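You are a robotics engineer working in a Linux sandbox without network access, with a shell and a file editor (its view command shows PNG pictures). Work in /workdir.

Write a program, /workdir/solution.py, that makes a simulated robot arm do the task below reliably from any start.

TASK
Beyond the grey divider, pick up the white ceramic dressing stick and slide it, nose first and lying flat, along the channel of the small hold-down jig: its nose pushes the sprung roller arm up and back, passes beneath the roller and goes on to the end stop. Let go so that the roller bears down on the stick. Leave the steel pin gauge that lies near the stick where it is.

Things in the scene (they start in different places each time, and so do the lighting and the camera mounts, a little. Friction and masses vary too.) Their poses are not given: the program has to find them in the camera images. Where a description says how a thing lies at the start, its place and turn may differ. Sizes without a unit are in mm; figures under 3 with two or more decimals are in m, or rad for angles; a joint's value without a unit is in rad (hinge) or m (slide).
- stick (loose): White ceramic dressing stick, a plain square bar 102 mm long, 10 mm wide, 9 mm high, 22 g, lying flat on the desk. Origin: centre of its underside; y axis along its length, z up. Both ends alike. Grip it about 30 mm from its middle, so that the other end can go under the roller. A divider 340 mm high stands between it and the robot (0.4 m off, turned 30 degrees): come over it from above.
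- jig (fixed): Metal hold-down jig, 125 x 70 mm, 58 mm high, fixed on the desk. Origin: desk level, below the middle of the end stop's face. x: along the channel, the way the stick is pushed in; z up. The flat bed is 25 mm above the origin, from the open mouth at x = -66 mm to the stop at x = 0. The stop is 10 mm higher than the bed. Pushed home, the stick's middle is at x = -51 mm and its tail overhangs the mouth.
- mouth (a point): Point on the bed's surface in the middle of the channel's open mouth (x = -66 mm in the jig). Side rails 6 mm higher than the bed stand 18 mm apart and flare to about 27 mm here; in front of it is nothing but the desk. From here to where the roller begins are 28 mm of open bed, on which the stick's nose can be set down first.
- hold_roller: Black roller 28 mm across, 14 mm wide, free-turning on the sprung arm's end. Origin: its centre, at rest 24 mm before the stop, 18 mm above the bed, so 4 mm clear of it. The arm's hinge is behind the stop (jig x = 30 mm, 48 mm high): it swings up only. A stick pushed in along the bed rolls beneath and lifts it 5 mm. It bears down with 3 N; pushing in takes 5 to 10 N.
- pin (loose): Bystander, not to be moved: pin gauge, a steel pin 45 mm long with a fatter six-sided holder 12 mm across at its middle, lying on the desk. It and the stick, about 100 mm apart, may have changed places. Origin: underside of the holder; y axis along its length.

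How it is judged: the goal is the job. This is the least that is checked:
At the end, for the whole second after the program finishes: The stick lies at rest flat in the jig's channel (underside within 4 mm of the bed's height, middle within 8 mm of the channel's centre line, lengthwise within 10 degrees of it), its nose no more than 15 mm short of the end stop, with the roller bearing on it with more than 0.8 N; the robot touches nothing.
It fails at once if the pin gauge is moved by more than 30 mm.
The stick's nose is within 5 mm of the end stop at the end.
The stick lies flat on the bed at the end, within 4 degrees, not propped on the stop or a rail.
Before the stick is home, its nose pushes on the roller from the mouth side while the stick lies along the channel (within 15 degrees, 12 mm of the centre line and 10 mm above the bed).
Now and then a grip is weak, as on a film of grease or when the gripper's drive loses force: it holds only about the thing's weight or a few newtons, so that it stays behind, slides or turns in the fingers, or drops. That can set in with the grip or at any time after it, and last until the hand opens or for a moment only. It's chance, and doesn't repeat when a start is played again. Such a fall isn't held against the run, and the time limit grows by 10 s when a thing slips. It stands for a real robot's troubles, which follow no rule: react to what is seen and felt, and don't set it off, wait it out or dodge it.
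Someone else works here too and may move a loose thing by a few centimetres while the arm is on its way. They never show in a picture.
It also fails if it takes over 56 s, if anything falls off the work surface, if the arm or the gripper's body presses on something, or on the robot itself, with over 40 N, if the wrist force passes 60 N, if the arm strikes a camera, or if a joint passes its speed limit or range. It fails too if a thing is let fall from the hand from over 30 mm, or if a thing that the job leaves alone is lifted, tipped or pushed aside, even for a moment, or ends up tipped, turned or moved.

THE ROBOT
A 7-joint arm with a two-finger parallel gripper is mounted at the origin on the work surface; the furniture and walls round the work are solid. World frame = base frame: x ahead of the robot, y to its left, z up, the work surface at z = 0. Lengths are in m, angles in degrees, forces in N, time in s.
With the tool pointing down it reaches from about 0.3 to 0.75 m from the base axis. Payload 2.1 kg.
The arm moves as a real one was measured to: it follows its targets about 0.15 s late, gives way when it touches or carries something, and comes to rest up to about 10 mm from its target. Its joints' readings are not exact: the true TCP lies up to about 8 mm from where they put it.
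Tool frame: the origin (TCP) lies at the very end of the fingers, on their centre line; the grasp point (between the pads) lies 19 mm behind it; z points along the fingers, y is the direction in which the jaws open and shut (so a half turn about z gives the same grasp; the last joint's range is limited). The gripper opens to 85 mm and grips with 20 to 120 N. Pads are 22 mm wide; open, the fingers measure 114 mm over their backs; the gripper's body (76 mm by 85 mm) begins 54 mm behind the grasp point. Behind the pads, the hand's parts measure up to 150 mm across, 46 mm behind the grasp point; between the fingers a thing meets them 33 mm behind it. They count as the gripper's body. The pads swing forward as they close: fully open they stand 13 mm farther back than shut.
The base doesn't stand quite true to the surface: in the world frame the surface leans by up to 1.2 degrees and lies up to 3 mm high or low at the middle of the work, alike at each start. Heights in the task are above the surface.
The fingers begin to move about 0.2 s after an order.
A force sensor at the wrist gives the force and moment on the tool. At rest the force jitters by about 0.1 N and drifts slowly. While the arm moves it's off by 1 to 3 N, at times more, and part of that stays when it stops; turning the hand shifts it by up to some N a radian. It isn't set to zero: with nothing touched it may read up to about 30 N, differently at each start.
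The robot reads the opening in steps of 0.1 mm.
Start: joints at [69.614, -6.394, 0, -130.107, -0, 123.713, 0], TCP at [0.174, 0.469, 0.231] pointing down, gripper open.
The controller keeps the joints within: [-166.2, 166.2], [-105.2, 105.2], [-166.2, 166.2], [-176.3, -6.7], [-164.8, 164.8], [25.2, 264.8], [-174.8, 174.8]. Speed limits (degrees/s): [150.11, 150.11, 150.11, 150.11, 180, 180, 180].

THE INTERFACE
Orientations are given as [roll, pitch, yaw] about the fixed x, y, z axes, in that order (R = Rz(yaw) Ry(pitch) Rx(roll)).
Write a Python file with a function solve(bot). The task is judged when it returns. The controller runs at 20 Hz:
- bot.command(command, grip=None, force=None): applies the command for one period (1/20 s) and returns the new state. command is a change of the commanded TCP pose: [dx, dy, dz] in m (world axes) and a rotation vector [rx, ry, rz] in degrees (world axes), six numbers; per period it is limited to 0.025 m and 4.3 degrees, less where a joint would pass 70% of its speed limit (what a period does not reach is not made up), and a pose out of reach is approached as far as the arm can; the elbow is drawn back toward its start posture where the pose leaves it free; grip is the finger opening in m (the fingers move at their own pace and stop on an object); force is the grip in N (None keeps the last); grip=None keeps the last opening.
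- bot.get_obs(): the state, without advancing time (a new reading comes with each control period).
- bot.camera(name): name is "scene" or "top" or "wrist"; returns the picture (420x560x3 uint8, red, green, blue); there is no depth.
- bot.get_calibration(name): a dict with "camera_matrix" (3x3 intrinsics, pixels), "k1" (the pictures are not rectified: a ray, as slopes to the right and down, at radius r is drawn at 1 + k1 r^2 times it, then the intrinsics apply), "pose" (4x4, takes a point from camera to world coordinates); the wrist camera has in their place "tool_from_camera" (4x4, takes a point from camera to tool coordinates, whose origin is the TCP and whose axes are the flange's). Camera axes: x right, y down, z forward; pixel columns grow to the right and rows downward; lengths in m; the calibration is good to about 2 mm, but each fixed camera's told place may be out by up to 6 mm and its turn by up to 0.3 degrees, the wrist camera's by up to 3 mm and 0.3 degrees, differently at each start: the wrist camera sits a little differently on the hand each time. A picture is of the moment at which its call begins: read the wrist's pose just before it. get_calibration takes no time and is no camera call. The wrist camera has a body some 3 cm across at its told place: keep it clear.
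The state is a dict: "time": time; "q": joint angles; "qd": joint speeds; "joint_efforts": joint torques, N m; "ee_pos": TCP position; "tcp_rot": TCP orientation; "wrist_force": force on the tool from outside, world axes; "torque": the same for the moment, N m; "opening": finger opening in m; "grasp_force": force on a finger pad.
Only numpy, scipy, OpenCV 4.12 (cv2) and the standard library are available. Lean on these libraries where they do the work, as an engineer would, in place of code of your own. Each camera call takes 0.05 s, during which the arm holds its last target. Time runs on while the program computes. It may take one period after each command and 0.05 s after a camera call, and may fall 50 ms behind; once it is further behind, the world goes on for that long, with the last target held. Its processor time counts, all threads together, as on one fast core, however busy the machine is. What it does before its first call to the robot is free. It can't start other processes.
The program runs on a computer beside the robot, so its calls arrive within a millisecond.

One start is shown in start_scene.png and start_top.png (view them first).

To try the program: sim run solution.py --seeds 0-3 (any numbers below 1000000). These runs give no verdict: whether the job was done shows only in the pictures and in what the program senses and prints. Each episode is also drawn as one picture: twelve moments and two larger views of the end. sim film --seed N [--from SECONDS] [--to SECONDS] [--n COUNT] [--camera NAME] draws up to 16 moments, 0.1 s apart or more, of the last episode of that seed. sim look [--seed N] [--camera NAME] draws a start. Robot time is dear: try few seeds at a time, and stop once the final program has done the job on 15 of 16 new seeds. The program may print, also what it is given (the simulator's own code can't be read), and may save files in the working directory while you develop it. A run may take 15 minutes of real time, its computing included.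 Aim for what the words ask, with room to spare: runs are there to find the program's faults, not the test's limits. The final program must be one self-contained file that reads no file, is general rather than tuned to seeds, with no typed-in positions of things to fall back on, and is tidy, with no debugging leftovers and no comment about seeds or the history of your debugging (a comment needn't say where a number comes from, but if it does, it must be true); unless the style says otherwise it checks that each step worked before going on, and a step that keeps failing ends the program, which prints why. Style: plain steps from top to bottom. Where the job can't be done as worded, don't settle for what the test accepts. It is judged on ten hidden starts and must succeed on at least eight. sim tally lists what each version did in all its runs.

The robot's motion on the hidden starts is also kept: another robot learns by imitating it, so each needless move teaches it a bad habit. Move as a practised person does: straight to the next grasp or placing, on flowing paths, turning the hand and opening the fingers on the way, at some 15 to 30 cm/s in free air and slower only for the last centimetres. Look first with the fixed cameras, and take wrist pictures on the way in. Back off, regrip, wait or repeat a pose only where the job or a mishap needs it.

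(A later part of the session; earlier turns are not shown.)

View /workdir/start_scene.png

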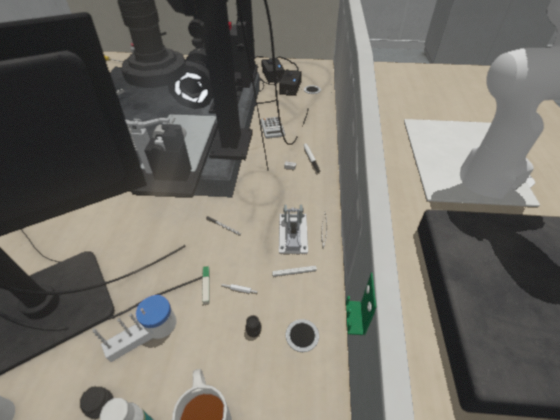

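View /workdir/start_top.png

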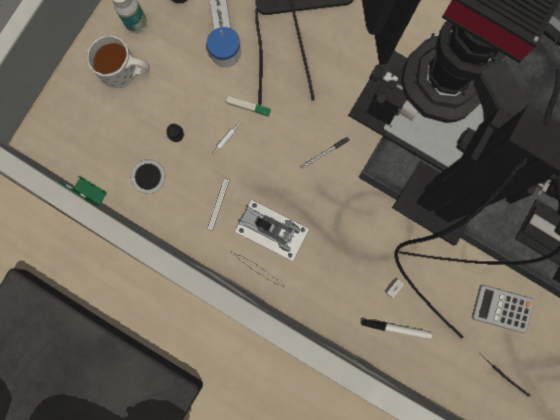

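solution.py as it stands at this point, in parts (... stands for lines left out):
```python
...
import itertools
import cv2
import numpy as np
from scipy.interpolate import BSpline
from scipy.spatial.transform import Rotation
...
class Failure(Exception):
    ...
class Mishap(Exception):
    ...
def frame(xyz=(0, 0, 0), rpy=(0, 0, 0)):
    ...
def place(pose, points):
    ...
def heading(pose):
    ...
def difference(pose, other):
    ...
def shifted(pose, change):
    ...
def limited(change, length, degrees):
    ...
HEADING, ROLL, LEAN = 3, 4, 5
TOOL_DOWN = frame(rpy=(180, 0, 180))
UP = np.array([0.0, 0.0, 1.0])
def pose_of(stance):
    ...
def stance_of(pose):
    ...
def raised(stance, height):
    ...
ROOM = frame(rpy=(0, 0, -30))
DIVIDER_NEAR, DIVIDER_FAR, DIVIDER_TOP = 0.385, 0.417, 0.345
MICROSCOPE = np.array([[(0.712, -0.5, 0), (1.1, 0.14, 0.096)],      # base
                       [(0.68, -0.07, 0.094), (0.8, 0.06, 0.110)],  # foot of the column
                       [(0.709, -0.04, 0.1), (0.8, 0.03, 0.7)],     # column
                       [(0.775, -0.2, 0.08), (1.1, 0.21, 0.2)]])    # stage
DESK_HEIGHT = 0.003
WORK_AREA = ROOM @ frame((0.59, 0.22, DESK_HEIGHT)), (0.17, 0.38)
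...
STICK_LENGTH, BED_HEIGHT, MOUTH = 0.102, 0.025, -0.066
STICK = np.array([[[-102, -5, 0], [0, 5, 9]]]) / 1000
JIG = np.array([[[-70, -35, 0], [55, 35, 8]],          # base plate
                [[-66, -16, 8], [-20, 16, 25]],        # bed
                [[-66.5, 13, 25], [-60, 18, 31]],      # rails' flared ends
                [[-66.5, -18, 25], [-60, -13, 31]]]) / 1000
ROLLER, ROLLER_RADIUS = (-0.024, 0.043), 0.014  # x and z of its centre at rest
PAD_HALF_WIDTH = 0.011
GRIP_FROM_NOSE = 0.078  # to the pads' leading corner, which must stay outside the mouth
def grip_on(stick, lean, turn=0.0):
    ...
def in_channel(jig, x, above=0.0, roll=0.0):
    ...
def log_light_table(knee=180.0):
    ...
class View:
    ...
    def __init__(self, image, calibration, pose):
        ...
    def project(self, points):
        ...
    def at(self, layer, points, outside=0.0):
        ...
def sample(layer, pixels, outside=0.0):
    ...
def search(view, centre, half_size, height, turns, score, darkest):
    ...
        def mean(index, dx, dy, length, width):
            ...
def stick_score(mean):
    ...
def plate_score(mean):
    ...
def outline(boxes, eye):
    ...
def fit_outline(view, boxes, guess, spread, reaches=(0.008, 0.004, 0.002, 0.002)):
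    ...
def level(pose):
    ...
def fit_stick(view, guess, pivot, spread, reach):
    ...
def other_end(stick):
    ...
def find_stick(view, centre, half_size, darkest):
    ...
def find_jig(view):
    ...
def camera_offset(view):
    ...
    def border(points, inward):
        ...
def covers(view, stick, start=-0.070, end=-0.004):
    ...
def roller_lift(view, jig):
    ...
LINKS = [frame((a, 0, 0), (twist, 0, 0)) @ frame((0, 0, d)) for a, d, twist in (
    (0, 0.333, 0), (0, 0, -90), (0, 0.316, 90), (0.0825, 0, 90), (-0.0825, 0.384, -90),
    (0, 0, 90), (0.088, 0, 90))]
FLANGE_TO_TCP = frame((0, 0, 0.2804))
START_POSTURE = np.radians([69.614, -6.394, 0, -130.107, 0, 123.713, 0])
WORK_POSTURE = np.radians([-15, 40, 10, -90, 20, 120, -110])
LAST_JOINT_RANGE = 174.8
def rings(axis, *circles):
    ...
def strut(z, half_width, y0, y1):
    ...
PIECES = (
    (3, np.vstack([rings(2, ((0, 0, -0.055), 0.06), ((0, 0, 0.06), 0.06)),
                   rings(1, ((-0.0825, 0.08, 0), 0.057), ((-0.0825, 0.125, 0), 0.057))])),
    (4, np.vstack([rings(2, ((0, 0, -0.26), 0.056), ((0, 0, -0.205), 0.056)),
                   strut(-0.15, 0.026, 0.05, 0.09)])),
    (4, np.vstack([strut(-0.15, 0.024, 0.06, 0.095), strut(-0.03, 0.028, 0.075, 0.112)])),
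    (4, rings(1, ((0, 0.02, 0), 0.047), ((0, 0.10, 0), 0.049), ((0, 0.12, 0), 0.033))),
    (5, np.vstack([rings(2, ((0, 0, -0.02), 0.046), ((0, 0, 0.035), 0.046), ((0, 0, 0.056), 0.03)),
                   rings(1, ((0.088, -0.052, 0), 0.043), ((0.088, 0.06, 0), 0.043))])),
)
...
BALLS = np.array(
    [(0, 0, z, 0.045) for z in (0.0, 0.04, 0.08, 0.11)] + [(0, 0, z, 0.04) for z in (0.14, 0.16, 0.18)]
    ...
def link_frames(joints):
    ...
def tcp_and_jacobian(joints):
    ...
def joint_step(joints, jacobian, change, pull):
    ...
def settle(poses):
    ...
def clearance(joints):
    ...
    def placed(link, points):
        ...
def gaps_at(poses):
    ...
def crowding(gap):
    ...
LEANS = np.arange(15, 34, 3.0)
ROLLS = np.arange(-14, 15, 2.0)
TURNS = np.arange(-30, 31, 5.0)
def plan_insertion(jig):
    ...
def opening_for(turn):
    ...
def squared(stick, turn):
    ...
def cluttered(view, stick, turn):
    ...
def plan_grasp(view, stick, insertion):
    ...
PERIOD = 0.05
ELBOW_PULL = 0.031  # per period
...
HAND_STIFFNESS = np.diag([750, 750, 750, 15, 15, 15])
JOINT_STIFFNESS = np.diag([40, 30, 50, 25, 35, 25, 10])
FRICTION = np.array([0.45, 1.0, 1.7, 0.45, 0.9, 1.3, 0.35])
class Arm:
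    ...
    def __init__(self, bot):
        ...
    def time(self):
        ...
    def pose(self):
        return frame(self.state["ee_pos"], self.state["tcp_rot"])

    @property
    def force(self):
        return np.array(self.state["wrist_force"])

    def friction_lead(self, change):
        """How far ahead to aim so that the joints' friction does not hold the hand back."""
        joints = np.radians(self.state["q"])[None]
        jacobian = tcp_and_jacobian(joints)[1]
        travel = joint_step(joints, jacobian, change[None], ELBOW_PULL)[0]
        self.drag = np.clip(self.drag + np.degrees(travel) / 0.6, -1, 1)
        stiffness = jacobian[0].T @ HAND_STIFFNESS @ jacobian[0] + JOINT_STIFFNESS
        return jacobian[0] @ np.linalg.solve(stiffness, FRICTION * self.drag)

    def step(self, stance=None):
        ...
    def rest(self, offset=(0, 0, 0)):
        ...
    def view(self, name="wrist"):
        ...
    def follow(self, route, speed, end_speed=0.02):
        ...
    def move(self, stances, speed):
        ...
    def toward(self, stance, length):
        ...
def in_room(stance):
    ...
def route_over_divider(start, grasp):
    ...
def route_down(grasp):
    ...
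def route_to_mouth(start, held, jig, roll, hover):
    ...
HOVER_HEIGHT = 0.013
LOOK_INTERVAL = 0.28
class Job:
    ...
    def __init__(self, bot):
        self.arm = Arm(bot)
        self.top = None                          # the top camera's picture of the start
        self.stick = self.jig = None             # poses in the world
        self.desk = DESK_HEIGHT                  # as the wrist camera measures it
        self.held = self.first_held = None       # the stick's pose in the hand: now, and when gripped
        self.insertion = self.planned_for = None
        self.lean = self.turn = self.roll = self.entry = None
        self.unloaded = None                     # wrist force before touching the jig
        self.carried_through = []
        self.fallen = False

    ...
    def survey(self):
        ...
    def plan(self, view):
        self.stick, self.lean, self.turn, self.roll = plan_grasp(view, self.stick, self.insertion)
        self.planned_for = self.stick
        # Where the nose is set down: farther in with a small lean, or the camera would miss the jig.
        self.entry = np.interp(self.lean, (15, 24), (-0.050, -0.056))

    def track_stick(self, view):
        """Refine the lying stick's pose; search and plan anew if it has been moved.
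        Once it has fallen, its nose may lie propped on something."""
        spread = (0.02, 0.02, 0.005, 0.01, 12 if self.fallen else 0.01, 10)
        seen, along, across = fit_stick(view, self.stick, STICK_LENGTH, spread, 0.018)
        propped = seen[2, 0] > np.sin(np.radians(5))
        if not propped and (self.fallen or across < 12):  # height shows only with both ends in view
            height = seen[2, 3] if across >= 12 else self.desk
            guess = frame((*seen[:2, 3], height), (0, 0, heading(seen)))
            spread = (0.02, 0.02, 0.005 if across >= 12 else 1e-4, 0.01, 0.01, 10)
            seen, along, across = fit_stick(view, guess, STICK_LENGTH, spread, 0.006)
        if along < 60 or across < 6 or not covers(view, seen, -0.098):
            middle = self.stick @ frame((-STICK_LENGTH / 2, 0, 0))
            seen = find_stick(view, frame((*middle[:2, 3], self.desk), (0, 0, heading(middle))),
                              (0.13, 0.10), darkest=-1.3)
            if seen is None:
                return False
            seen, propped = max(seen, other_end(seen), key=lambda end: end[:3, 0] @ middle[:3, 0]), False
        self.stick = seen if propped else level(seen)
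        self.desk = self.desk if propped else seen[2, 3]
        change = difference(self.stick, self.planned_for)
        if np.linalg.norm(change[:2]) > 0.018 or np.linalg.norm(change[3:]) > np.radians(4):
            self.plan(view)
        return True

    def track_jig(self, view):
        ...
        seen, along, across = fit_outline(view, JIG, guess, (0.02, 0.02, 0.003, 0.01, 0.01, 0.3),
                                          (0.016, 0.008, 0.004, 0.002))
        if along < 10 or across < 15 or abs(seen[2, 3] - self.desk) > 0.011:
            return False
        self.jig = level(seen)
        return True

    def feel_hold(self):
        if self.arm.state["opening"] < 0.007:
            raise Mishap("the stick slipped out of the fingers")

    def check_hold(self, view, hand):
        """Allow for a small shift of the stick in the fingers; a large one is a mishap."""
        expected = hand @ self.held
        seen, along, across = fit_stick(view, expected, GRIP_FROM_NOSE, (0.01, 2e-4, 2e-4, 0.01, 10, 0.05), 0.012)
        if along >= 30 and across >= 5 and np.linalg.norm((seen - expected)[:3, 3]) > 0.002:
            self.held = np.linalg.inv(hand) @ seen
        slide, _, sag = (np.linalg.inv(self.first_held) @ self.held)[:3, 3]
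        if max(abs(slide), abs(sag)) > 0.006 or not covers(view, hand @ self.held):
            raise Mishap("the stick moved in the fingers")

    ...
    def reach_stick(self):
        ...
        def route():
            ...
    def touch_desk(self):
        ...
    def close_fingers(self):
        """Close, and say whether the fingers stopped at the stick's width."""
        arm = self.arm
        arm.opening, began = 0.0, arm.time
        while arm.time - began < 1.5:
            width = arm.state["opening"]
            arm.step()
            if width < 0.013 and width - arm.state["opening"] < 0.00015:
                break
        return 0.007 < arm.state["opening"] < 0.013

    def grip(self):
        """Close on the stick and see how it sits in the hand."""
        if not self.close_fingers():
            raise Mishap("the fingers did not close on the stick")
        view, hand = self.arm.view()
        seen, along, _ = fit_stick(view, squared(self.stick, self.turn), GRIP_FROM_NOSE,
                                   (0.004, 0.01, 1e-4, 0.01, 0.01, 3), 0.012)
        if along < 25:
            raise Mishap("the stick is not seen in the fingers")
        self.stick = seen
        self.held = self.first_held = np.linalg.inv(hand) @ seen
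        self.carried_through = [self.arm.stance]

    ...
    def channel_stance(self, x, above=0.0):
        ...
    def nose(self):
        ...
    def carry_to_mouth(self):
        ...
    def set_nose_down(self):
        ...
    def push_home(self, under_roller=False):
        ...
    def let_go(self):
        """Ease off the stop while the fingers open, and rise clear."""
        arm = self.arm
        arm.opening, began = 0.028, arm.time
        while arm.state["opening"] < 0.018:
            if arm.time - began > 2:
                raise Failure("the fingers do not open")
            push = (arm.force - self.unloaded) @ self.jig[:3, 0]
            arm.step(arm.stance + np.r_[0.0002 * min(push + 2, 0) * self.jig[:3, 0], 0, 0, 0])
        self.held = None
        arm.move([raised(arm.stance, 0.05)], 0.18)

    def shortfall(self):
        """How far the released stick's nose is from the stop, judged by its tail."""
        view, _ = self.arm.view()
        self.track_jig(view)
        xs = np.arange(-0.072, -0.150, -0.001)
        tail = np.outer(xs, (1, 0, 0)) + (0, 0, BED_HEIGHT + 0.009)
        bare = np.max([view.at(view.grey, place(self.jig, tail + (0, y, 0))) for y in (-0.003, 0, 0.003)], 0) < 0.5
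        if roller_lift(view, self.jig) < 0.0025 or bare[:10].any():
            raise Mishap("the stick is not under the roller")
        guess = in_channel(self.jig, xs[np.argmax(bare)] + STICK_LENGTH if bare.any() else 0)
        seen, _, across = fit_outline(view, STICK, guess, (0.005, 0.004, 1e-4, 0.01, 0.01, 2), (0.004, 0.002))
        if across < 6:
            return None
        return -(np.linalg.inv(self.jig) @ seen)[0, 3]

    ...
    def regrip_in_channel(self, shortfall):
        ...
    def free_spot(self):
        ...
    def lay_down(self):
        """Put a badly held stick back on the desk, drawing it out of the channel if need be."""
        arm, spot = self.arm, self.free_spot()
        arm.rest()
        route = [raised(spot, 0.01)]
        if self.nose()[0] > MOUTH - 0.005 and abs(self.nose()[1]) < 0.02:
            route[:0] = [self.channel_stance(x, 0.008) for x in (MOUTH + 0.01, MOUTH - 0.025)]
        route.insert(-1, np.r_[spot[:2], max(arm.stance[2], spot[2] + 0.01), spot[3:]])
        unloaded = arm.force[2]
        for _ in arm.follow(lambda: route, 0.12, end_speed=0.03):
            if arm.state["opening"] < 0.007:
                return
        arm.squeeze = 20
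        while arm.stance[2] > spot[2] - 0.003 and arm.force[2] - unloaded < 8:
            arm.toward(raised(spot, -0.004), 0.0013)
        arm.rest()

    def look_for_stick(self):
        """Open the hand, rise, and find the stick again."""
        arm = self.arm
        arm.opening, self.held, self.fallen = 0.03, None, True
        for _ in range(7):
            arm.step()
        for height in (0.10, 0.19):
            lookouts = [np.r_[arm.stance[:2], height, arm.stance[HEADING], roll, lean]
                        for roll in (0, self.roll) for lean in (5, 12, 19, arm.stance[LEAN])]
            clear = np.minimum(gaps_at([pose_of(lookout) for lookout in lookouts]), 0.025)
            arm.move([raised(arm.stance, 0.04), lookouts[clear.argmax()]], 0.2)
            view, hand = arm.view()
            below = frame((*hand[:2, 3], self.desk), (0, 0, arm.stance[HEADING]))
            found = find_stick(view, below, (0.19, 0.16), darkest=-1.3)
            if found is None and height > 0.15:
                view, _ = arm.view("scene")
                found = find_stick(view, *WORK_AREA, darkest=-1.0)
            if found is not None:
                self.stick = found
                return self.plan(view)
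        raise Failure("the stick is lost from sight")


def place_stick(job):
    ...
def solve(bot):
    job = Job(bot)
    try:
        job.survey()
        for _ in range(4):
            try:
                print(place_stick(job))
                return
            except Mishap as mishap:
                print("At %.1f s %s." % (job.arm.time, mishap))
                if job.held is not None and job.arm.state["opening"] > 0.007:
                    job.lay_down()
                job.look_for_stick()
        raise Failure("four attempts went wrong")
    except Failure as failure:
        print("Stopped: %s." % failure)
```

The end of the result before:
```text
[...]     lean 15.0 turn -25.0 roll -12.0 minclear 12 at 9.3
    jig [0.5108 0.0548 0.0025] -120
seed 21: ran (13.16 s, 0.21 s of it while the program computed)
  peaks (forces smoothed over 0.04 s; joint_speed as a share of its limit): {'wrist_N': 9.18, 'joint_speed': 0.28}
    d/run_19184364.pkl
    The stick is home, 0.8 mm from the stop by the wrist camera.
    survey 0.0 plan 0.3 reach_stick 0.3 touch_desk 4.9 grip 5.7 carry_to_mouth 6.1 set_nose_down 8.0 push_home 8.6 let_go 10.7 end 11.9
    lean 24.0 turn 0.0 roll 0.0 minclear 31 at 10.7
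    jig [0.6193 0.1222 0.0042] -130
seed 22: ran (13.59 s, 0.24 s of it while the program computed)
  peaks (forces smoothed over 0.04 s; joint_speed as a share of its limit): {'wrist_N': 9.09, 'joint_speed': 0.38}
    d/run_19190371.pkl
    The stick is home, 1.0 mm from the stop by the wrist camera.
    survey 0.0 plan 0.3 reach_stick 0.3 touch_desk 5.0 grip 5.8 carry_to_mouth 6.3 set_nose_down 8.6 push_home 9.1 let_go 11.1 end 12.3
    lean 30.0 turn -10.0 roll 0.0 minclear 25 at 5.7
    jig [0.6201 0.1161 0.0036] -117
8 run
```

```bash
cd /workdir; python3 show.py d/run_19178938.pkl 3; cp m.png m3.png; python3 - <<'E'
import pickle,glob
from solution import *
np.set_printoptions(precision=1,suppress=True,linewidth=200)
for f in sorted(glob.glob('d/run_191*'))+['d/run_18560861.pkl']:
    r=pickle.load(open(f,'rb'));ev=dict(r['ev']);L=r['log'];J=r['jig'];t=ev['let_go']
    i=[k for k,l in enumerate(L) if l[0]['time']>=t-1e-6][0];F0=[l for l in L if l[0]['time']>=ev['set_nose_down']][0][0]['wrist_force']
    print(f,'x',np.array([(L[k][0]['ee_pos']-L[i][0]['ee_pos'])@J[:3,0] for k in range(i-6,i+7)])*1000,'\n      F',np.array([(L[k][0]['wrist_force']-F0)@J[:3,0] for k in range(i-6,i+7)]),'open',[round(L[k][0]['opening']*1000) for k in range(i+3,i+7)])
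E
```

View /workdir/m3.png

```text
3.52 stick [595.4 -96.9   7.7] [-0.  -0.  -5.7] 102 18 d [ 5.5 -8.6  4.6]
3.52 jig   [ 468.4 -210.     0.5] [   0.   -0. -120.] 115 71 d [ 6.   4.  -7.2]
3.83 stick [599.2 -83.6  13.9] [-0.  -0.  -5.6] 76 4 d [ 2.5 13.6  6.3]
3.83 stick [592.3 -81.7   7.7] [-0.  -0.  -5.6] 82 4 d [-7.   1.3  0. ]
3.83 stick [676.1 -90.    7.6] [-0.  -0.  -5.6] 102 18 d [-0.4  1.  -0. ]
3.83 jig   [ 468.2 -208.6    2. ] [   0.    -0.  -120.2] 104 56 d [-1.1 -0.8 -5.6]
4.12 stick [574.7 -79.    6.8] [-0.  -0.  -5.4] 102 18 d [ 0.   1.  -0.8]
4.12 jig   [ 467.6 -208.1    1.3] [   0.    -0.  -120.3] 94 55 d [-0.1 -0.8 -5.5]
4.42 stick [574.8 -78.3   6.6] [-0.  -0.  -5.3] 102 18 d [ 0.1  0.7 -0.2]
4.42 jig   [ 466.1 -207.8   -1. ] [   0.     0.  -120.2] 78 40 d [ 0.5 -1.4 -7.6]
4.72 stick [575.1 -77.5   6.4] [-0.  -0.  -5.2] 102 18 d [ 0.2  0.8 -0.2]
5.03 stick [575.1 -77.1   6.2] [ 0.  -0.  -5.1] 102 18 d [-0.1  0.4 -0.2]
6.47 stick [597.8 -78.4   6.2] [ -0.   -0.  -30.2] 73 10 d [-1.4  0.1  0. ]
6.78 stick [598.7 -80.3  10.7] [ -0.2  -0.8 -30.5] 72 10 d [ 0.2 -0.1  0. ]
7.08 stick [593.6 -86.   48.4] [ -1.6   0.2 -39.3] 71 10 d [-0.  -0.1  0. ]
7.38 stick [573.8 -83.5  53.4] [ -4.3   1.2 -56.9] 73 10 d [ 0.  -0.1  0. ]
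7.67 stick [562.3 -84.8  51.1] [ -6.    0.5 -76.6] 72 9 d [-0.  -0.1  0. ]
7.97 stick [551.9 -85.6  50.8] [ -8.3   0.6 -95. ] 71 9 d [-0.   0.   0.1]
7.97 jig   [ 469.6 -206.8    2. ] [   0.   -0. -120.] 29 39 d [-2.7  2.5 -4.2]
8.28 stick [543.9 -87.4  50.3] [ -10.3    0.4 -109.6] 73 8 d [0.2 0.  0. ]
8.28 jig   [ 469.8 -207.     3. ] [   0.   -0. -120.] 23 34 d [ 0.1  0.2 -3.1]
8.57 stick [537.  -91.1  46.8] [ -11.7   -0.3 -118.1] 68 1 d [ 0.6 -0.1  0. ]
8.57 jig   [ 469.7 -206.7    3.1] [  -0.   -0. -120.] 28 25 d [-0.2 -0.2 -3.1]
8.72 stick [534.7 -92.9  44.3] [ -11.9   -0.3 -120. ] 66 1 d [ 0.5 -0.1  0. ]
8.72 jig   [ 469.7 -206.7    3. ] [  -0.   -0. -120.] 31 24 d [-0.   0.  -3.1]
12.47 jig   [ 469.8 -207.9    2.5] [   0.   -0. -120.] 79 34 d [ 1.   0.7 -3.7]
12.47 stick [ 472.  -208.    27.5] [  -0.     0.  -119.5] 42 5 d [-0.1  1.9  0. ]
d/run_19138733.pkl x [-0.4 -0.4 -0.3 -0.2 -0.2 -0.1  0.   0.  -0.2 -0.6 -1.  -1.8 -3. ] 
      F [-2.8 -3.  -3.5 -4.1 -5.1 -6.2 -7.  -8.2 -4.6 -0.   1.1  0.7  0.3] open [7, 7, 13, 21]
d/run_19138758.pkl x [-0.7 -0.4 -0.3 -0.2 -0.2 -0.1  0.   0.  -0.2 -0.4 -0.5 -0.6 -0.7] 
      F [-1.4 -3.3 -3.7 -4.2 -5.1 -6.1 -7.3 -8.3 -5.1 -1.3 -0.8 -0.2 -0.2] open [7, 7, 13, 21]
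d/run_19138937.pkl x [-0.8 -0.6 -0.2 -0.2 -0.2 -0.1  0.   0.1 -0.2 -0.6 -0.9 -1.4 -2.5] 
      F [-0.8 -1.2 -3.7 -3.4 -4.3 -5.2 -6.6 -7.6 -3.9  0.9  0.9 -0.1  0.3] open [7, 7, 13, 21]
d/run_19139055.pkl x [-0.4 -0.3 -0.3 -0.2 -0.1 -0.1  0.   0.  -0.2 -0.4 -0.5 -0.6 -0.9] 
      F [-2.1 -3.1 -3.9 -4.9 -5.7 -6.5 -7.4 -8.6 -5.3 -1.3 -1.3 -0.7 -0.9] open [8, 8, 13, 21]
d/run_19174678.pkl x [-0.5 -0.4 -0.3 -0.3 -0.1 -0.1  0.   0.1 -0.2 -0.4 -0.6 -0.7 -1.3] 
      F [-2.  -3.1 -4.2 -5.4 -6.3 -7.5 -8.4 -9.4 -6.  -1.7 -0.1 -0.2 -0.6] open [7, 7, 13, 21]
d/run_19178938.pkl x [-0.4 -0.4 -0.3 -0.2 -0.2 -0.1  0.   0.  -0.2 -0.5 -0.5 -0.7 -1. ] 
      F [-2.5 -3.3 -4.2 -5.2 -6.  -6.9 -8.  -9.2 -5.4 -1.3 -0.3 -0.  -0.3] open [8, 8, 14, 21]
d/run_19184364.pkl x [-0.5 -0.4 -0.3 -0.2 -0.1 -0.1  0.   0.1 -0.2 -0.4 -0.5 -0.6 -0.8] 
      F [-1.7 -3.  -4.3 -4.9 -6.1 -7.2 -8.2 -9.2 -6.2 -2.3 -1.  -0.8 -0.6] open [7, 7, 13, 21]
d/run_19190371.pkl x [-0.5 -0.4 -0.3 -0.2 -0.1 -0.1  0.   0.1 -0.2 -0.4 -0.5 -0.8 -1.5] 
      F [-0.4 -1.4 -2.4 -3.2 -4.1 -4.9 -6.1 -7.1 -4.1 -0.2  0.5  0.7  0.4] open [7, 7, 13, 21]
d/run_18560861.pkl x [-0.4 -0.3 -0.3 -0.2 -0.1 -0.1  0.   0.1 -0.3 -0.6 -0.8 -1.  -1.6] 
      F [-4.2 -4.7 -5.2 -5.7 -6.7 -7.3 -8.2 -9.2 -5.9 -1.4 -0.2 -0.5 -0.8] open [7, 7, 13, 21]
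```

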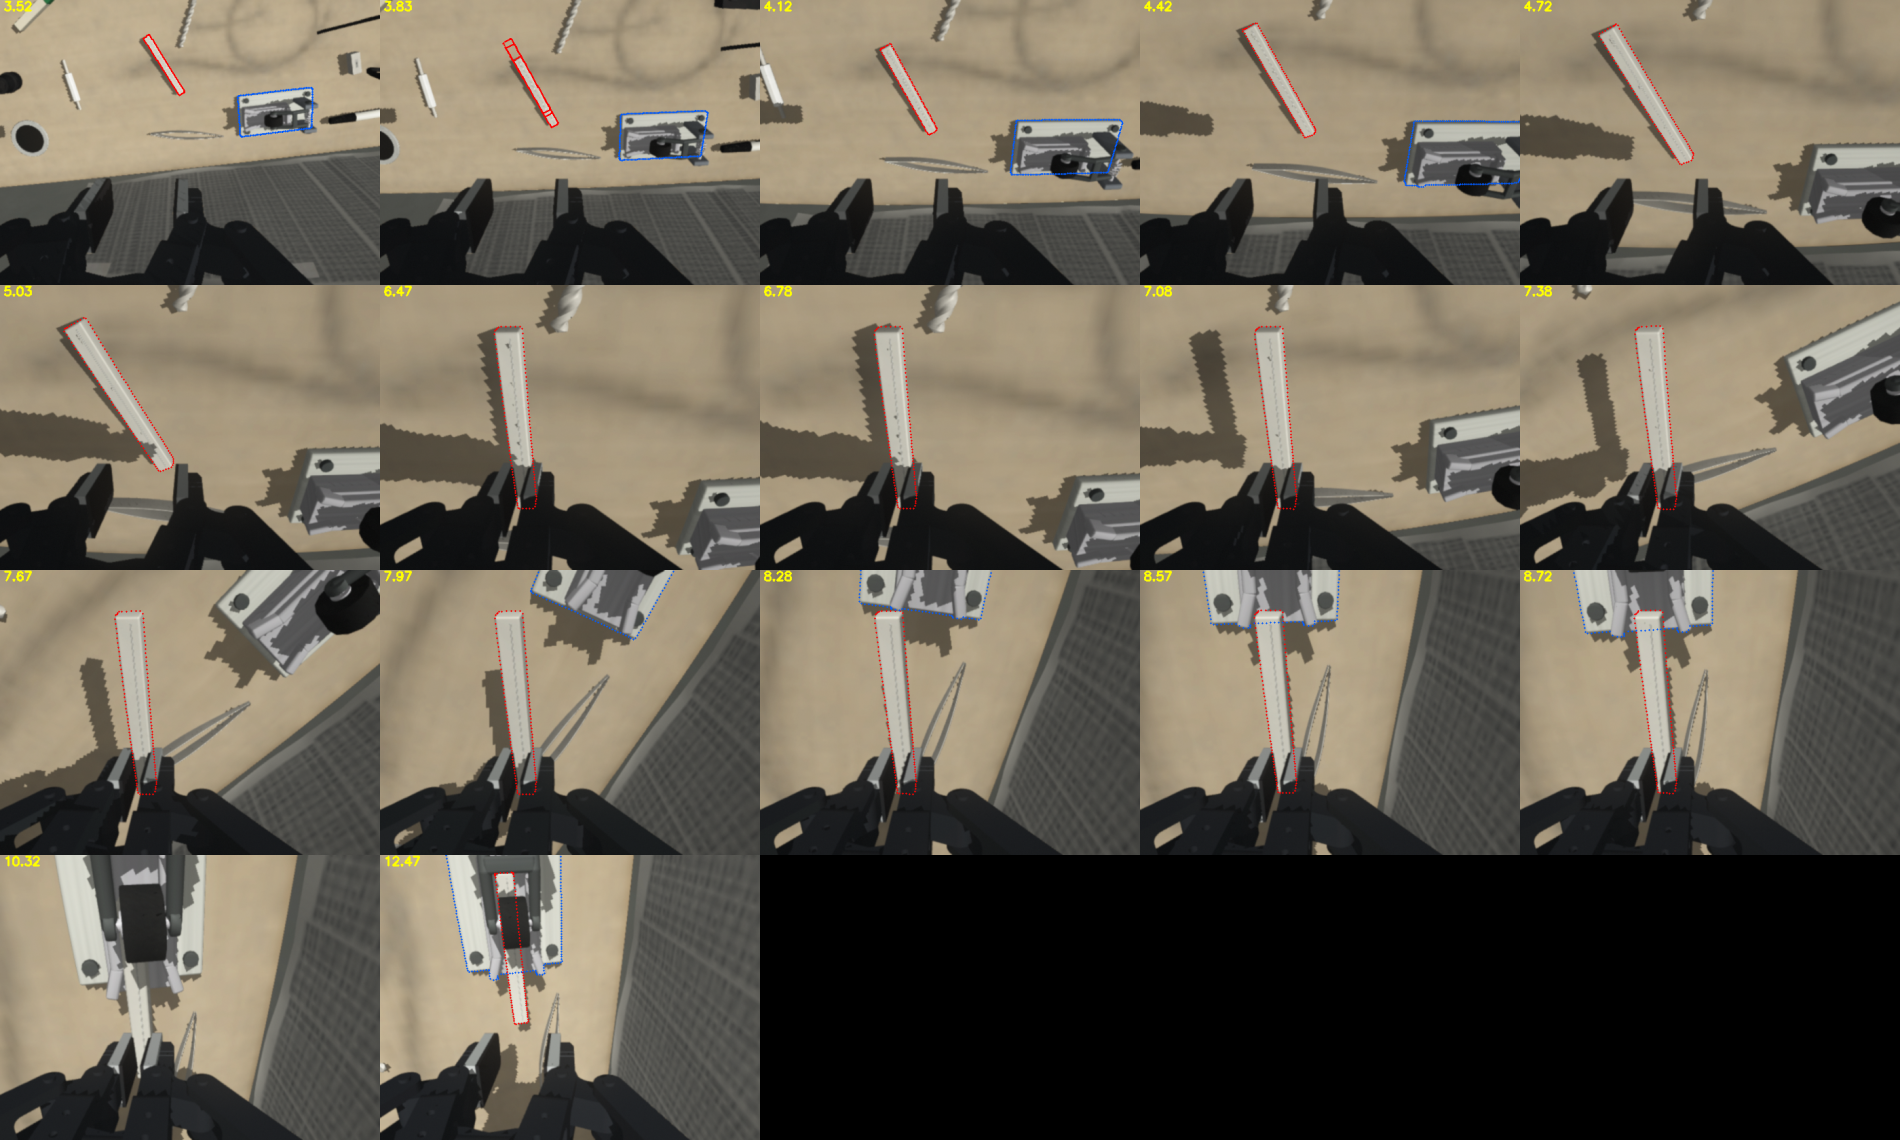

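```bash
cd /workdir; python3 - <<'E'
import pickle,glob
import numpy as np
for f in sorted(glob.glob('d/run_*')):
    r=pickle.load(open(f,'rb'));L=r['log'];t=[t for n,t in r['ev'] if n=='carry_to_mouth'][0]
    o=[l[0] for l in L if t-.06<=l[0]['time']<t+2]
    print(f,'min %.1f max %.1f'%(min(x['opening'] for x in o)*1000,max(x['opening'] for x in o)*1000),'gf %.0f'%min(x['grasp_force'] for x in o), [(round(x['opening']*1000,1),round(x['grasp_force'])) for x in o[:14]] if '18198960' in f else '')
E
```

```text
d/run_17545461.pkl min 7.4 max 7.4 gf 79 
d/run_17830629.pkl min 7.3 max 7.3 gf 78 
d/run_18095753.pkl min 7.4 max 7.4 gf 80 
d/run_18198548.pkl min 7.4 max 7.4 gf 80 
d/run_18198833.pkl min 7.3 max 7.3 gf 82 
d/run_18198960.pkl min 0.0 max 30.1 gf 0 [(7.3, 78), (7.3, 79), (7.3, 79), (9.7, 25), (10.5, 6), (10.6, 2), (9.3, 0), (1.5, 0), (0.0, 0), (0.0, 0), (0.0, 0), (0.0, 0), (6.0, 0), (13.3, 0)]
d/run_18199212.pkl min 7.3 max 7.3 gf 80 
d/run_18560861.pkl min 7.4 max 7.4 gf 79 
d/run_18561041.pkl min 7.4 max 7.4 gf 79 
d/run_18561059.pkl min 7.4 max 7.4 gf 79 
d/run_18561086.pkl min 7.4 max 7.4 gf 79 
d/run_18619439.pkl min 7.3 max 7.3 gf 82 
d/run_18671634.pkl min 0.0 max 28.3 gf 0 
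d/run_18727315.pkl min 7.6 max 7.6 gf 79 
d/run_18907011.pkl min 7.6 max 7.6 gf 79 
d/run_18976218.pkl min 7.4 max 7.4 gf 79 
d/run_19138733.pkl min 7.4 max 7.4 gf 79 
d/run_19138758.pkl min 7.4 max 7.4 gf 80 
d/run_19138937.pkl min 7.4 max 7.4 gf 79 
d/run_19139055.pkl min 7.6 max 7.6 gf 80 
d/run_19174678.pkl min 7.4 max 7.4 gf 79 
d/run_19178938.pkl min 7.6 max 7.6 gf 80 
d/run_19184364.pkl min 7.3 max 7.3 gf 79 
d/run_19190371.pkl min 7.4 max 7.4 gf 78
```

```bash
cd /workdir; python3 - <<'E'
s=open('solution.py').read()
def rep(a,b,n=1):
    global s
    assert s.count(a)==n,(s.count(a),a); s=s.replace(a,b)
def between(a,b,new):
    global s
    i=s.index(a); j=s.index(b,i) if b else len(s); s=s[:i]+new+s[j:]
rep('''    def friction_lead''','''    @property
    def empty(self):
        return self.state["opening"] < 0.004

    def friction_lead''')
between("    def feel_hold","    def check_hold",'''    def feel_hold(self):
        if self.arm.empty:
            raise Mishap("the stick slipped out of the fingers")
        self.weak_periods = self.weak_periods + 1 if self.arm.state["grasp_force"] < 10 else 0
        if self.weak_periods > 4:
            raise Mishap("the grip lost its force")

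''')
rep("        self.fallen = False\n","        self.weak_periods, self.fallen = 0, False\n")
rep('return 0.007 < arm.state["opening"] < 0.013','return not arm.empty and arm.state["opening"] < 0.013')
rep('            if arm.state["opening"] < 0.007:\n','            if arm.empty:\n')
rep('job.arm.state["opening"] > 0.007','not job.arm.empty')
rep("        self.carried_through = [self.arm.stance]\n","        self.carried_through, self.weak_periods = [self.arm.stance], 0\n")
rep('"""Ease off the stop while the fingers open, and rise clear."""','"""Open the fingers and rise clear."""')
between("            push = (arm.force - self.unloaded) @ self.jig[:3, 0]","        self.held = None\n        arm.move","            arm.step()\n")
rep("        if across < 6:\n            return None","        if across < 4:\n            return None")
rep("""        self.stick = seen if propped else level(seen)
        self.desk = self.desk if propped else seen[2, 3]
        change = difference(self.stick, self.planned_for)
        if np.linalg.norm(change[:2]) > 0.018 or np.linalg.norm(change[3:]) > np.radians(4):
            self.plan(view)
""","""        change = difference(seen, self.stick)
        self.stick = seen if propped else level(seen)
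        self.desk = self.desk if propped else seen[2, 3]
        if np.linalg.norm(change[:2]) > 0.015 or np.linalg.norm(change[3:]) > np.radians(4):
            self.plan(view)
""")
rep("        self.planned_for = self.stick\n","")
rep("self.insertion = self.planned_for = None","self.insertion = None                    # roll and cost for each lean")
open('solution.py','w').write(s)
E
sed -n '/^# ---.* motion/,$p' solution.py; awk 'length>115' solution.py
```

```text
# ------------------------------------------------------------------ motion

PERIOD = 0.05
ELBOW_PULL = 0.031  # per period
# The arm as springs at the hand and at the joints, with dry friction (N m) in each joint.
HAND_STIFFNESS = np.diag([750, 750, 750, 15, 15, 15])
JOINT_STIFFNESS = np.diag([40, 30, 50, 25, 35, 25, 10])
FRICTION = np.array([0.45, 1.0, 1.7, 0.45, 0.9, 1.3, 0.35])


class Arm:
    """Steers the hand, correcting for the joints' friction with the measured pose."""

    def __init__(self, bot):
        self.bot, self.state = bot, bot.get_obs()
        self.sent = self.eased = self.expected = self.pose
        self.stance = stance_of(self.pose)
        self.trim, self.error, self.speed = np.zeros(6), np.zeros(6), 0.0
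        self.drag = np.zeros(7)
        self.opening, self.squeeze = None, None
        self.stepped = self.looked = self.time
        self.idle_force = self.force

    @property
    def time(self):
        return self.state["time"]

    @property
    def pose(self):
        return frame(self.state["ee_pos"], self.state["tcp_rot"])

    @property
    def force(self):
        return np.array(self.state["wrist_force"])

    @property
    def empty(self):
        return self.state["opening"] < 0.004

    def friction_lead(self, change):
        """How far ahead to aim so that the joints' friction does not hold the hand back."""
        joints = np.radians(self.state["q"])[None]
        jacobian = tcp_and_jacobian(joints)[1]
        travel = joint_step(joints, jacobian, change[None], ELBOW_PULL)[0]
        self.drag = np.clip(self.drag + np.degrees(travel) / 0.6, -1, 1)
        stiffness = jacobian[0].T @ HAND_STIFFNESS @ jacobian[0] + JOINT_STIFFNESS
        return jacobian[0] @ np.linalg.solve(stiffness, FRICTION * self.drag)

    def step(self, stance=None):
        """Command a stance (or keep the last) for one period."""
        self.state = self.bot.get_obs()
        elapsed, self.stepped = max(self.time - self.stepped, PERIOD), self.time
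        share = 1 - 0.6 ** (elapsed / PERIOD)  # two such lags in a row stand for the arm's own
        self.eased = shifted(self.eased, share * difference(pose_of(self.stance), self.eased))
        self.expected = shifted(self.expected, share * difference(self.eased, self.expected))
        error = difference(self.expected, self.pose)
        if np.linalg.norm(error[:3]) > 0.03:
            raise Failure("the arm is held back by something")
        if np.linalg.norm(self.force - self.idle_force) > 30:
            raise Failure("the hand has run into something")
        rate, self.error = (error - self.error) / elapsed, error
        self.trim = limited(self.trim + 2.8 * min(elapsed, 0.1) * error, 0.015, 3)
        before, self.stance = self.stance, self.stance if stance is None else stance
        lead = self.friction_lead(difference(pose_of(self.stance), pose_of(before)))
        goal = shifted(pose_of(self.stance), lead + self.trim + limited(0.15 * error + 0.05 * rate, 0.005, 1))
        change = limited(difference(goal, self.sent), 0.0245, 4.2)
        self.sent = shifted(self.sent, change)
        self.state = self.bot.command(np.r_[change[:3], np.degrees(change[3:])],
                                      grip=self.opening, force=self.squeeze)

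    def rest(self, offset=(0, 0, 0)):
        """Stop pushing on: aim at where the hand is."""
        self.stance = np.r_[self.state["ee_pos"] + offset, self.stance[3:]]
        self.eased = self.expected = pose_of(self.stance)
        self.error, self.speed = difference(self.expected, self.pose), 0.0

    def view(self, name="wrist"):
        """Take a picture; returns it with the hand's pose at that moment."""
        self.state = self.bot.get_obs()
        hand, self.looked = self.pose, self.time
        image, calibration = self.bot.camera(name), self.bot.get_calibration(name)
        pose = hand @ calibration["tool_from_camera"] if name == "wrist" else calibration["pose"]
        return View(image, calibration, pose), hand

    def follow(self, route, speed, end_speed=0.02):
        """Flow along a spline from here through route(), which may change on the way.
        Yields the length still to go after each period."""
        points = np.vstack([self.stance, route()])
        degree = min(3, len(points) - 1)
        knots = np.r_[[0] * degree, np.linspace(0, 1, len(points) - degree + 1), [1] * degree]
        marks = np.linspace(0, 1, 200)
        basis = BSpline(knots, np.eye(len(points)), degree)
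        weights, scale = basis(marks), np.r_[1, 1, 1, [0.0035] * 3]
        progress, last = 0.0, self.time - PERIOD
        while progress < 1:
            pending = route() - points[1:]
            points[1:] += pending * min(0.4, 0.006 / (np.linalg.norm(pending * scale, axis=1).max() + 1e-9))
            lengths = np.r_[0, np.cumsum(np.linalg.norm(np.diff(weights @ points, axis=0) * scale, axis=1))]
            done = np.interp(progress, marks, lengths)
            now = self.bot.get_obs()["time"]
            elapsed, last = np.clip(now - last, PERIOD, 2 * PERIOD), now
            braking = np.sqrt(end_speed ** 2 + 2 * 0.2 * max(lengths[-1] - done - 0.004, 0))
            self.speed = min(speed, self.speed + 0.5 * elapsed, braking)
            done += self.speed * elapsed
            progress = 1 if done >= lengths[-1] else np.interp(done, lengths, marks)
            self.step(basis(progress) @ points)
            yield lengths[-1] - done

    def move(self, stances, speed):
        for _ in self.follow(lambda: stances, speed):
            pass

    def toward(self, stance, length):
        """One period straight toward a stance, by at most `length`."""
        change = stance - self.stance
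        self.step(self.stance + change / max(1, np.linalg.norm(change[:3]) / length))


def in_room(stance):
    return place(np.linalg.inv(ROOM), stance[:3])


def route_over_divider(start, grasp):
    """Up, across the divider with the hand upright, and down, leaning as it sinks."""
    (x0, y0, _), (x1, y1, _) = in_room(start), in_room(grasp)
    behind = max(x1 + 0.02, 0.535)
    turn, lean = grasp[HEADING] - start[HEADING], grasp[LEAN]
    y = min(y1, 0.40)
    rows = ((x0 + 0.15, 0.8 * y0 + 0.2 * y, 0.34, 0.2, 0), (0.30, 0.4 * y0 + 0.6 * y, 0.39, 0.55, 0),
            (behind, y, 0.41, 0.85, 0), (behind, y, 0.22, 1, 0.4))
    return [np.r_[place(ROOM, (x, y, z)), start[HEADING] + turned * turn, 0, leant * lean]
            for x, y, z, turned, leant in rows]


def route_down(grasp):
    return [raised(grasp, 0.075), raised(grasp, 0.014)]


def route_to_mouth(start, held, jig, roll, hover):
    """Lift, swing the nose round low over the desk and bring it in from in front of the mouth."""
    beside_jig = place(np.linalg.inv(jig), (pose_of(start) @ held)[:3, 3])[0] > -0.05
    front, end = (stance_of(in_channel(jig, x, above, roll) @ np.linalg.inv(held))
                  for x, above in ((hover[0] - 0.012, hover[1] + 0.012), hover))
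    lifted = raised(start, 0.09 if beside_jig else 0.05)
    middle = (lifted + front) / 2
    middle[2] = max(lifted[2], front[2])
    # Near the microscope, finish turning early so as not to lean toward it.
    middle[HEADING] += np.interp(in_room(front)[0], (0.58, 0.65), (0, 0.4)) * (front - lifted)[HEADING]
    return [lifted, middle, front, end]


# ------------------------------------------------------------------ steps

HOVER_HEIGHT = 0.013
LOOK_INTERVAL = 0.28


class Job:
    """The steps of the job and what is known of the things."""

    def __init__(self, bot):
        self.arm = Arm(bot)
        self.top = None                          # the top camera's picture of the start
        self.stick = self.jig = None             # poses in the world
        self.desk = DESK_HEIGHT                  # as the wrist camera measures it
        self.held = self.first_held = None       # the stick's pose in the hand: now, and when gripped
        self.insertion = None                    # roll and cost for each lean
        self.lean = self.turn = self.roll = self.entry = None
        self.unloaded = None                     # wrist force before touching the jig
        self.carried_through = []
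        self.weak_periods, self.fallen = 0, False

    # ---- looking

    def survey(self):
        """Find the stick and the jig with the top camera, and plan the hand's posture."""
        self.top, _ = self.arm.view("top")
        self.top.pose = frame(-camera_offset(self.top)) @ self.top.pose
        self.stick, self.jig = find_stick(self.top, *WORK_AREA, darkest=-0.2), find_jig(self.top)
        if self.stick is None or self.jig is None:
            raise Failure("the %s is not to be seen" % ("stick" if self.stick is None else "jig"))
        self.insertion = plan_insertion(self.jig)
        self.plan(self.top)

    def plan(self, view):
        self.stick, self.lean, self.turn, self.roll = plan_grasp(view, self.stick, self.insertion)
        # Where the nose is set down: farther in with a small lean, or the camera would miss the jig.
        self.entry = np.interp(self.lean, (15, 24), (-0.050, -0.056))

    def track_stick(self, view):
        """Refine the lying stick's pose; search and plan anew if it has been moved.
        Once it has fallen, its nose may lie propped on something."""
        spread = (0.02, 0.02, 0.005, 0.01, 12 if self.fallen else 0.01, 10)
        seen, along, across = fit_stick(view, self.stick, STICK_LENGTH, spread, 0.018)
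        propped = seen[2, 0] > np.sin(np.radians(5))
        if not propped and (self.fallen or across < 12):  # height shows only with both ends in view
            height = seen[2, 3] if across >= 12 else self.desk
            guess = frame((*seen[:2, 3], height), (0, 0, heading(seen)))
            spread = (0.02, 0.02, 0.005 if across >= 12 else 1e-4, 0.01, 0.01, 10)
            seen, along, across = fit_stick(view, guess, STICK_LENGTH, spread, 0.006)
        if along < 60 or across < 6 or not covers(view, seen, -0.098):
            middle = self.stick @ frame((-STICK_LENGTH / 2, 0, 0))
            seen = find_stick(view, frame((*middle[:2, 3], self.desk), (0, 0, heading(middle))),
                              (0.13, 0.10), darkest=-1.3)
            if seen is None:
                return False
            seen, propped = max(seen, other_end(seen), key=lambda end: end[:3, 0] @ middle[:3, 0]), False
        change = difference(seen, self.stick)
        self.stick = seen if propped else level(seen)
        self.desk = self.desk if propped else seen[2, 3]
        if np.linalg.norm(change[:2]) > 0.015 or np.linalg.norm(change[3:]) > np.radians(4):
            self.plan(view)
        return True

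    def track_jig(self, view):
        """Refine the jig's pose from whatever part of it a wrist picture shows."""
        guess = frame((*self.jig[:2, 3], self.desk), (0, 0, heading(self.jig)))
        seen, along, across = fit_outline(view, JIG, guess, (0.02, 0.02, 0.003, 0.01, 0.01, 0.3),
                                          (0.016, 0.008, 0.004, 0.002))
        if along < 10 or across < 15 or abs(seen[2, 3] - self.desk) > 0.011:
            return False
        self.jig = level(seen)
        return True

    def feel_hold(self):
        if self.arm.empty:
            raise Mishap("the stick slipped out of the fingers")
        self.weak_periods = self.weak_periods + 1 if self.arm.state["grasp_force"] < 10 else 0
        if self.weak_periods > 4:
            raise Mishap("the grip lost its force")

    def check_hold(self, view, hand):
        """Allow for a small shift of the stick in the fingers; a large one is a mishap."""
        expected = hand @ self.held
        seen, along, across = fit_stick(view, expected, GRIP_FROM_NOSE, (0.01, 2e-4, 2e-4, 0.01, 10, 0.05), 0.012)
        if along >= 30 and across >= 5 and np.linalg.norm((seen - expected)[:3, 3]) > 0.002:
            self.held = np.linalg.inv(hand) @ seen
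        slide, _, sag = (np.linalg.inv(self.first_held) @ self.held)[:3, 3]
        if max(abs(slide), abs(sag)) > 0.006 or not covers(view, hand @ self.held):
            raise Mishap("the stick moved in the fingers")

    # ---- picking up

    def reach_stick(self):
        """Go to just above the stick, watching it on the way in."""
        arm, start, seen = self.arm, self.arm.stance, False
        crossing = in_room(start)[0] < DIVIDER_FAR

        def route():
            grasp = stance_of(grip_on(self.stick, self.lean, self.turn))
            return (route_over_divider(start, grasp) if crossing else []) + route_down(grasp)

        for _ in arm.follow(route, 0.28 if crossing else 0.18, end_speed=0.03):
            arm.opening, arm.squeeze = opening_for(self.turn), 80
            tip = arm.state["ee_pos"]
            if in_room(tip)[0] > DIVIDER_FAR + 0.05 and tip[2] < 0.33 and arm.time - arm.looked > LOOK_INTERVAL:
                view, _ = arm.view()
                seen = self.track_stick(view) or (seen and covers(view, self.stick, -0.098))
                if tip[2] > 0.1:
                    self.track_jig(view)
        if not seen:
            raise Mishap("the stick is not where it was")

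    def touch_desk(self):
        """Sink the open fingers round the stick until their tips feel the desk."""
        arm, grasp = self.arm, stance_of(grip_on(self.stick, self.lean, self.turn))
        while np.linalg.norm(grasp[:2] - arm.stance[:2]) > 0.002:
            arm.toward(raised(grasp, 0.018), 0.004)
        forces = [arm.force[2]]
        while arm.stance[2] > grasp[2] - 0.016:
            arm.toward(raised(grasp, -0.017), 0.0013)
            forces.append(arm.force[2])
            height, rise = arm.state["ee_pos"][2] - grasp[2], forces[-1] - np.median(forces[-9:])
            if rise > (2.0 if height < 0.006 else 6.0):
                arm.rest(0.001 * UP)
                if height > 0.007:
                    raise Mishap("the fingers came down on something")
                return
        raise Mishap("the fingers did not reach the desk")

    def close_fingers(self):
        """Close, and say whether the fingers stopped at the stick's width."""
        arm = self.arm
        arm.opening, began = 0.0, arm.time
        while arm.time - began < 1.5:
            width = arm.state["opening"]
            arm.step()
            if width < 0.013 and width - arm.state["opening"] < 0.00015:
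                break
        return not arm.empty and arm.state["opening"] < 0.013

    def grip(self):
        """Close on the stick and see how it sits in the hand."""
        if not self.close_fingers():
            raise Mishap("the fingers did not close on the stick")
        view, hand = self.arm.view()
        seen, along, _ = fit_stick(view, squared(self.stick, self.turn), GRIP_FROM_NOSE,
                                   (0.004, 0.01, 1e-4, 0.01, 0.01, 3), 0.012)
        if along < 25:
            raise Mishap("the stick is not seen in the fingers")
        self.stick = seen
        self.held = self.first_held = np.linalg.inv(hand) @ seen
        self.carried_through, self.weak_periods = [self.arm.stance], 0

    # ---- putting in

    def channel_stance(self, x, above=0.0):
        return stance_of(in_channel(self.jig, x, above, self.roll) @ np.linalg.inv(self.held))

    def nose(self):
        """Where the held stick's nose is, in the jig's frame."""
        return (np.linalg.inv(self.jig) @ self.arm.pose @ self.held)[:3, 3]

    def carry_to_mouth(self):
        """Bring the nose over the open bed, watching the grip and sighting the jig."""
        arm, start, seen = self.arm, self.arm.stance, False
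        hover = self.entry, HOVER_HEIGHT
        for left in arm.follow(lambda: route_to_mouth(start, self.held, self.jig, self.roll, hover),
                               0.22, end_speed=0.03):
            self.carried_through.append(arm.stance)
            self.feel_hold()
            if arm.time - arm.looked > LOOK_INTERVAL or left <= 0:
                view, hand = arm.view()
                self.check_hold(view, hand)
                seen = (left < 0.08 and self.track_jig(view)) or seen
        if not seen:
            arm.move([self.channel_stance(self.entry + 0.005, HOVER_HEIGHT)], 0.05)
            if not self.track_jig(arm.view()[0]):
                raise Failure("the wrist camera does not find the jig's mouth")

    def set_nose_down(self):
        """Lower the nose between the flared rails onto the open bed."""
        arm, began = self.arm, self.arm.time
        self.unloaded = arm.force
        while self.nose()[2] > BED_HEIGHT + 0.003:
            if arm.time - began > 3:
                raise Mishap("the nose did not come down on the bed")
            lined_up = abs(self.nose()[1]) < 0.004
            pressing = (arm.force - self.unloaded)[2] > 3
            if pressing and self.nose()[2] < BED_HEIGHT + 0.005:
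                break
            above = -0.001 if lined_up and not pressing else 0.009
            arm.toward(self.channel_stance(self.entry + 0.002, above), 0.0014)
            self.feel_hold()

    def push_home(self, under_roller=False):
        """Slide along the bed, giving way to it and to the rails, until the stop is felt."""
        arm, give = self.arm, np.zeros(3)
        x = (np.linalg.inv(self.jig) @ pose_of(arm.stance) @ self.held)[0, 3]
        while x < 0.018:
            x += 0.0018 if x < -0.006 else 0.001
            arm.step(self.channel_stance(x, -0.0005) + np.r_[self.jig[:3, :3] @ give, 0, 0, 0])
            force, nose = (arm.force - self.unloaded) @ self.jig[:3, :3], self.nose()[0]
            give[1:] += 0.0002 * (force[1:] - np.clip(force[1:], (-2.5, -1), (2.5, 2.5)))
            if not under_roller:
                self.feel_hold()
                if nose > ROLLER[0] + 0.002:
                    under_roller = roller_lift(arm.view()[0], self.jig) > 0.0025
                    if not under_roller:
                        break
            if -force[0] > (7 if nose > -0.005 else 18):
                break
        arm.rest()
        if not under_roller:
            raise Mishap("the stick did not go under the roller")

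    def let_go(self):
        """Open the fingers and rise clear."""
        arm = self.arm
        arm.opening, began = 0.028, arm.time
        while arm.state["opening"] < 0.018:
            if arm.time - began > 2:
                raise Failure("the fingers do not open")
            arm.step()
        self.held = None
        arm.move([raised(arm.stance, 0.05)], 0.18)

    def shortfall(self):
        """How far the released stick's nose is from the stop, judged by its tail."""
        view, _ = self.arm.view()
        self.track_jig(view)
        xs = np.arange(-0.072, -0.150, -0.001)
        tail = np.outer(xs, (1, 0, 0)) + (0, 0, BED_HEIGHT + 0.009)
        bare = np.max([view.at(view.grey, place(self.jig, tail + (0, y, 0))) for y in (-0.003, 0, 0.003)], 0) < 0.5
        if roller_lift(view, self.jig) < 0.0025 or bare[:10].any():
            raise Mishap("the stick is not under the roller")
        guess = in_channel(self.jig, xs[np.argmax(bare)] + STICK_LENGTH if bare.any() else 0)
        seen, _, across = fit_outline(view, STICK, guess, (0.005, 0.004, 1e-4, 0.01, 0.01, 2), (0.004, 0.002))
        if across < 4:
            return None
        return -(np.linalg.inv(self.jig) @ seen)[0, 3]

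    # ---- mending

    def regrip_in_channel(self, shortfall):
        """Take the stick again where the roller holds it; False if that fails."""
        arm, (rolls, costs) = self.arm, self.insertion
        self.lean, self.roll = LEANS[costs.argmin()], rolls[costs.argmin()]
        self.held = np.linalg.inv(grip_on(np.eye(4), self.lean))
        grasp = self.channel_stance(-shortfall)
        arm.move([raised(grasp, 0.035), raised(grasp, 0.016)], 0.1)
        self.unloaded, began = arm.force, arm.time
        while arm.state["ee_pos"][2] > grasp[2] + 0.002:
            if (arm.force - self.unloaded)[2] > 3 or arm.time - began > 3:
                return False
            lined_up = np.linalg.norm(arm.state["ee_pos"][:2] - grasp[:2]) < 0.004
            arm.toward(grasp if lined_up else arm.stance, 0.0013)
        return self.close_fingers()

    def free_spot(self):
        """The latest place on the way here where the stick can be laid on bare desk."""
        first = self.carried_through[0]
        spots = [np.r_[s[:2], first[2], s[HEADING], 0, s[LEAN]] for s in self.carried_through[::-2]]
        patch = [(x, y, 0) for x in np.arange(-0.125, 0.016, 0.004) for y in np.arange(-0.024, 0.025, 0.004)]
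        for spot, gap in zip(spots, gaps_at([pose_of(spot) for spot in spots])):
            points = place(pose_of(spot) @ self.held, patch)
            x, y, _ = place(np.linalg.inv(self.stick), points).T
            vacated = (abs(x + STICK_LENGTH / 2) < 0.07) & (abs(y) < 0.022)
            if gap > 0.012 and np.all((self.top.at(self.top.grey, points) < 0.5) | vacated):
                return spot
        return first

    def lay_down(self):
        """Put a badly held stick back on the desk, drawing it out of the channel if need be."""
        arm, spot = self.arm, self.free_spot()
        arm.rest()
        route = [raised(spot, 0.01)]
        if self.nose()[0] > MOUTH - 0.005 and abs(self.nose()[1]) < 0.02:
            route[:0] = [self.channel_stance(x, 0.008) for x in (MOUTH + 0.01, MOUTH - 0.025)]
        route.insert(-1, np.r_[spot[:2], max(arm.stance[2], spot[2] + 0.01), spot[3:]])
        unloaded = arm.force[2]
        for _ in arm.follow(lambda: route, 0.12, end_speed=0.03):
            if arm.empty:
                return
        arm.squeeze = 20
        while arm.stance[2] > spot[2] - 0.003 and arm.force[2] - unloaded < 8:
            arm.toward(raised(spot, -0.004), 0.0013)
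        arm.rest()

    def look_for_stick(self):
        """Open the hand, rise, and find the stick again."""
        arm = self.arm
        arm.opening, self.held, self.fallen = 0.03, None, True
        for _ in range(7):
            arm.step()
        for height in (0.10, 0.19):
            lookouts = [np.r_[arm.stance[:2], height, arm.stance[HEADING], roll, lean]
                        for roll in (0, self.roll) for lean in (5, 12, 19, arm.stance[LEAN])]
            clear = np.minimum(gaps_at([pose_of(lookout) for lookout in lookouts]), 0.025)
            arm.move([raised(arm.stance, 0.04), lookouts[clear.argmax()]], 0.2)
            view, hand = arm.view()
            below = frame((*hand[:2, 3], self.desk), (0, 0, arm.stance[HEADING]))
            found = find_stick(view, below, (0.19, 0.16), darkest=-1.3)
            if found is None and height > 0.15:
                view, _ = arm.view("scene")
                found = find_stick(view, *WORK_AREA, darkest=-1.0)
            if found is not None:
                self.stick = found
                return self.plan(view)
        raise Failure("the stick is lost from sight")


def place_stick(job):
    """Pick the stick up, push it home, let go, and check that it is at the stop."""
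    job.reach_stick()
    job.touch_desk()
    job.grip()
    job.carry_to_mouth()
    job.set_nose_down()
    job.push_home()
    for pushes_left in (2, 1, 0):
        job.let_go()
        shortfall = job.shortfall()
        if shortfall is None:
            return "The stick is under the roller; its tail could not be measured."
        if shortfall < 0.0035:
            return "The stick is home, %.1f mm from the stop by the wrist camera." % (1000 * shortfall)
        print("The stick is %.0f mm short of the stop." % (1000 * shortfall))
        if pushes_left and job.regrip_in_channel(shortfall):
            job.push_home(under_roller=True)
    raise Failure("the stick will not go up to the stop")


def solve(bot):
    job = Job(bot)
    try:
        job.survey()
        for _ in range(4):
            try:
                print(place_stick(job))
                return
            except Mishap as mishap:
                print("At %.1f s %s." % (job.arm.time, mishap))
                if job.held is not None and not job.arm.empty:
                    job.lay_down()
                job.look_for_stick()
        raise Failure("four attempts went wrong")
    except Failure as failure:
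        print("Stopped: %s." % failure)
```

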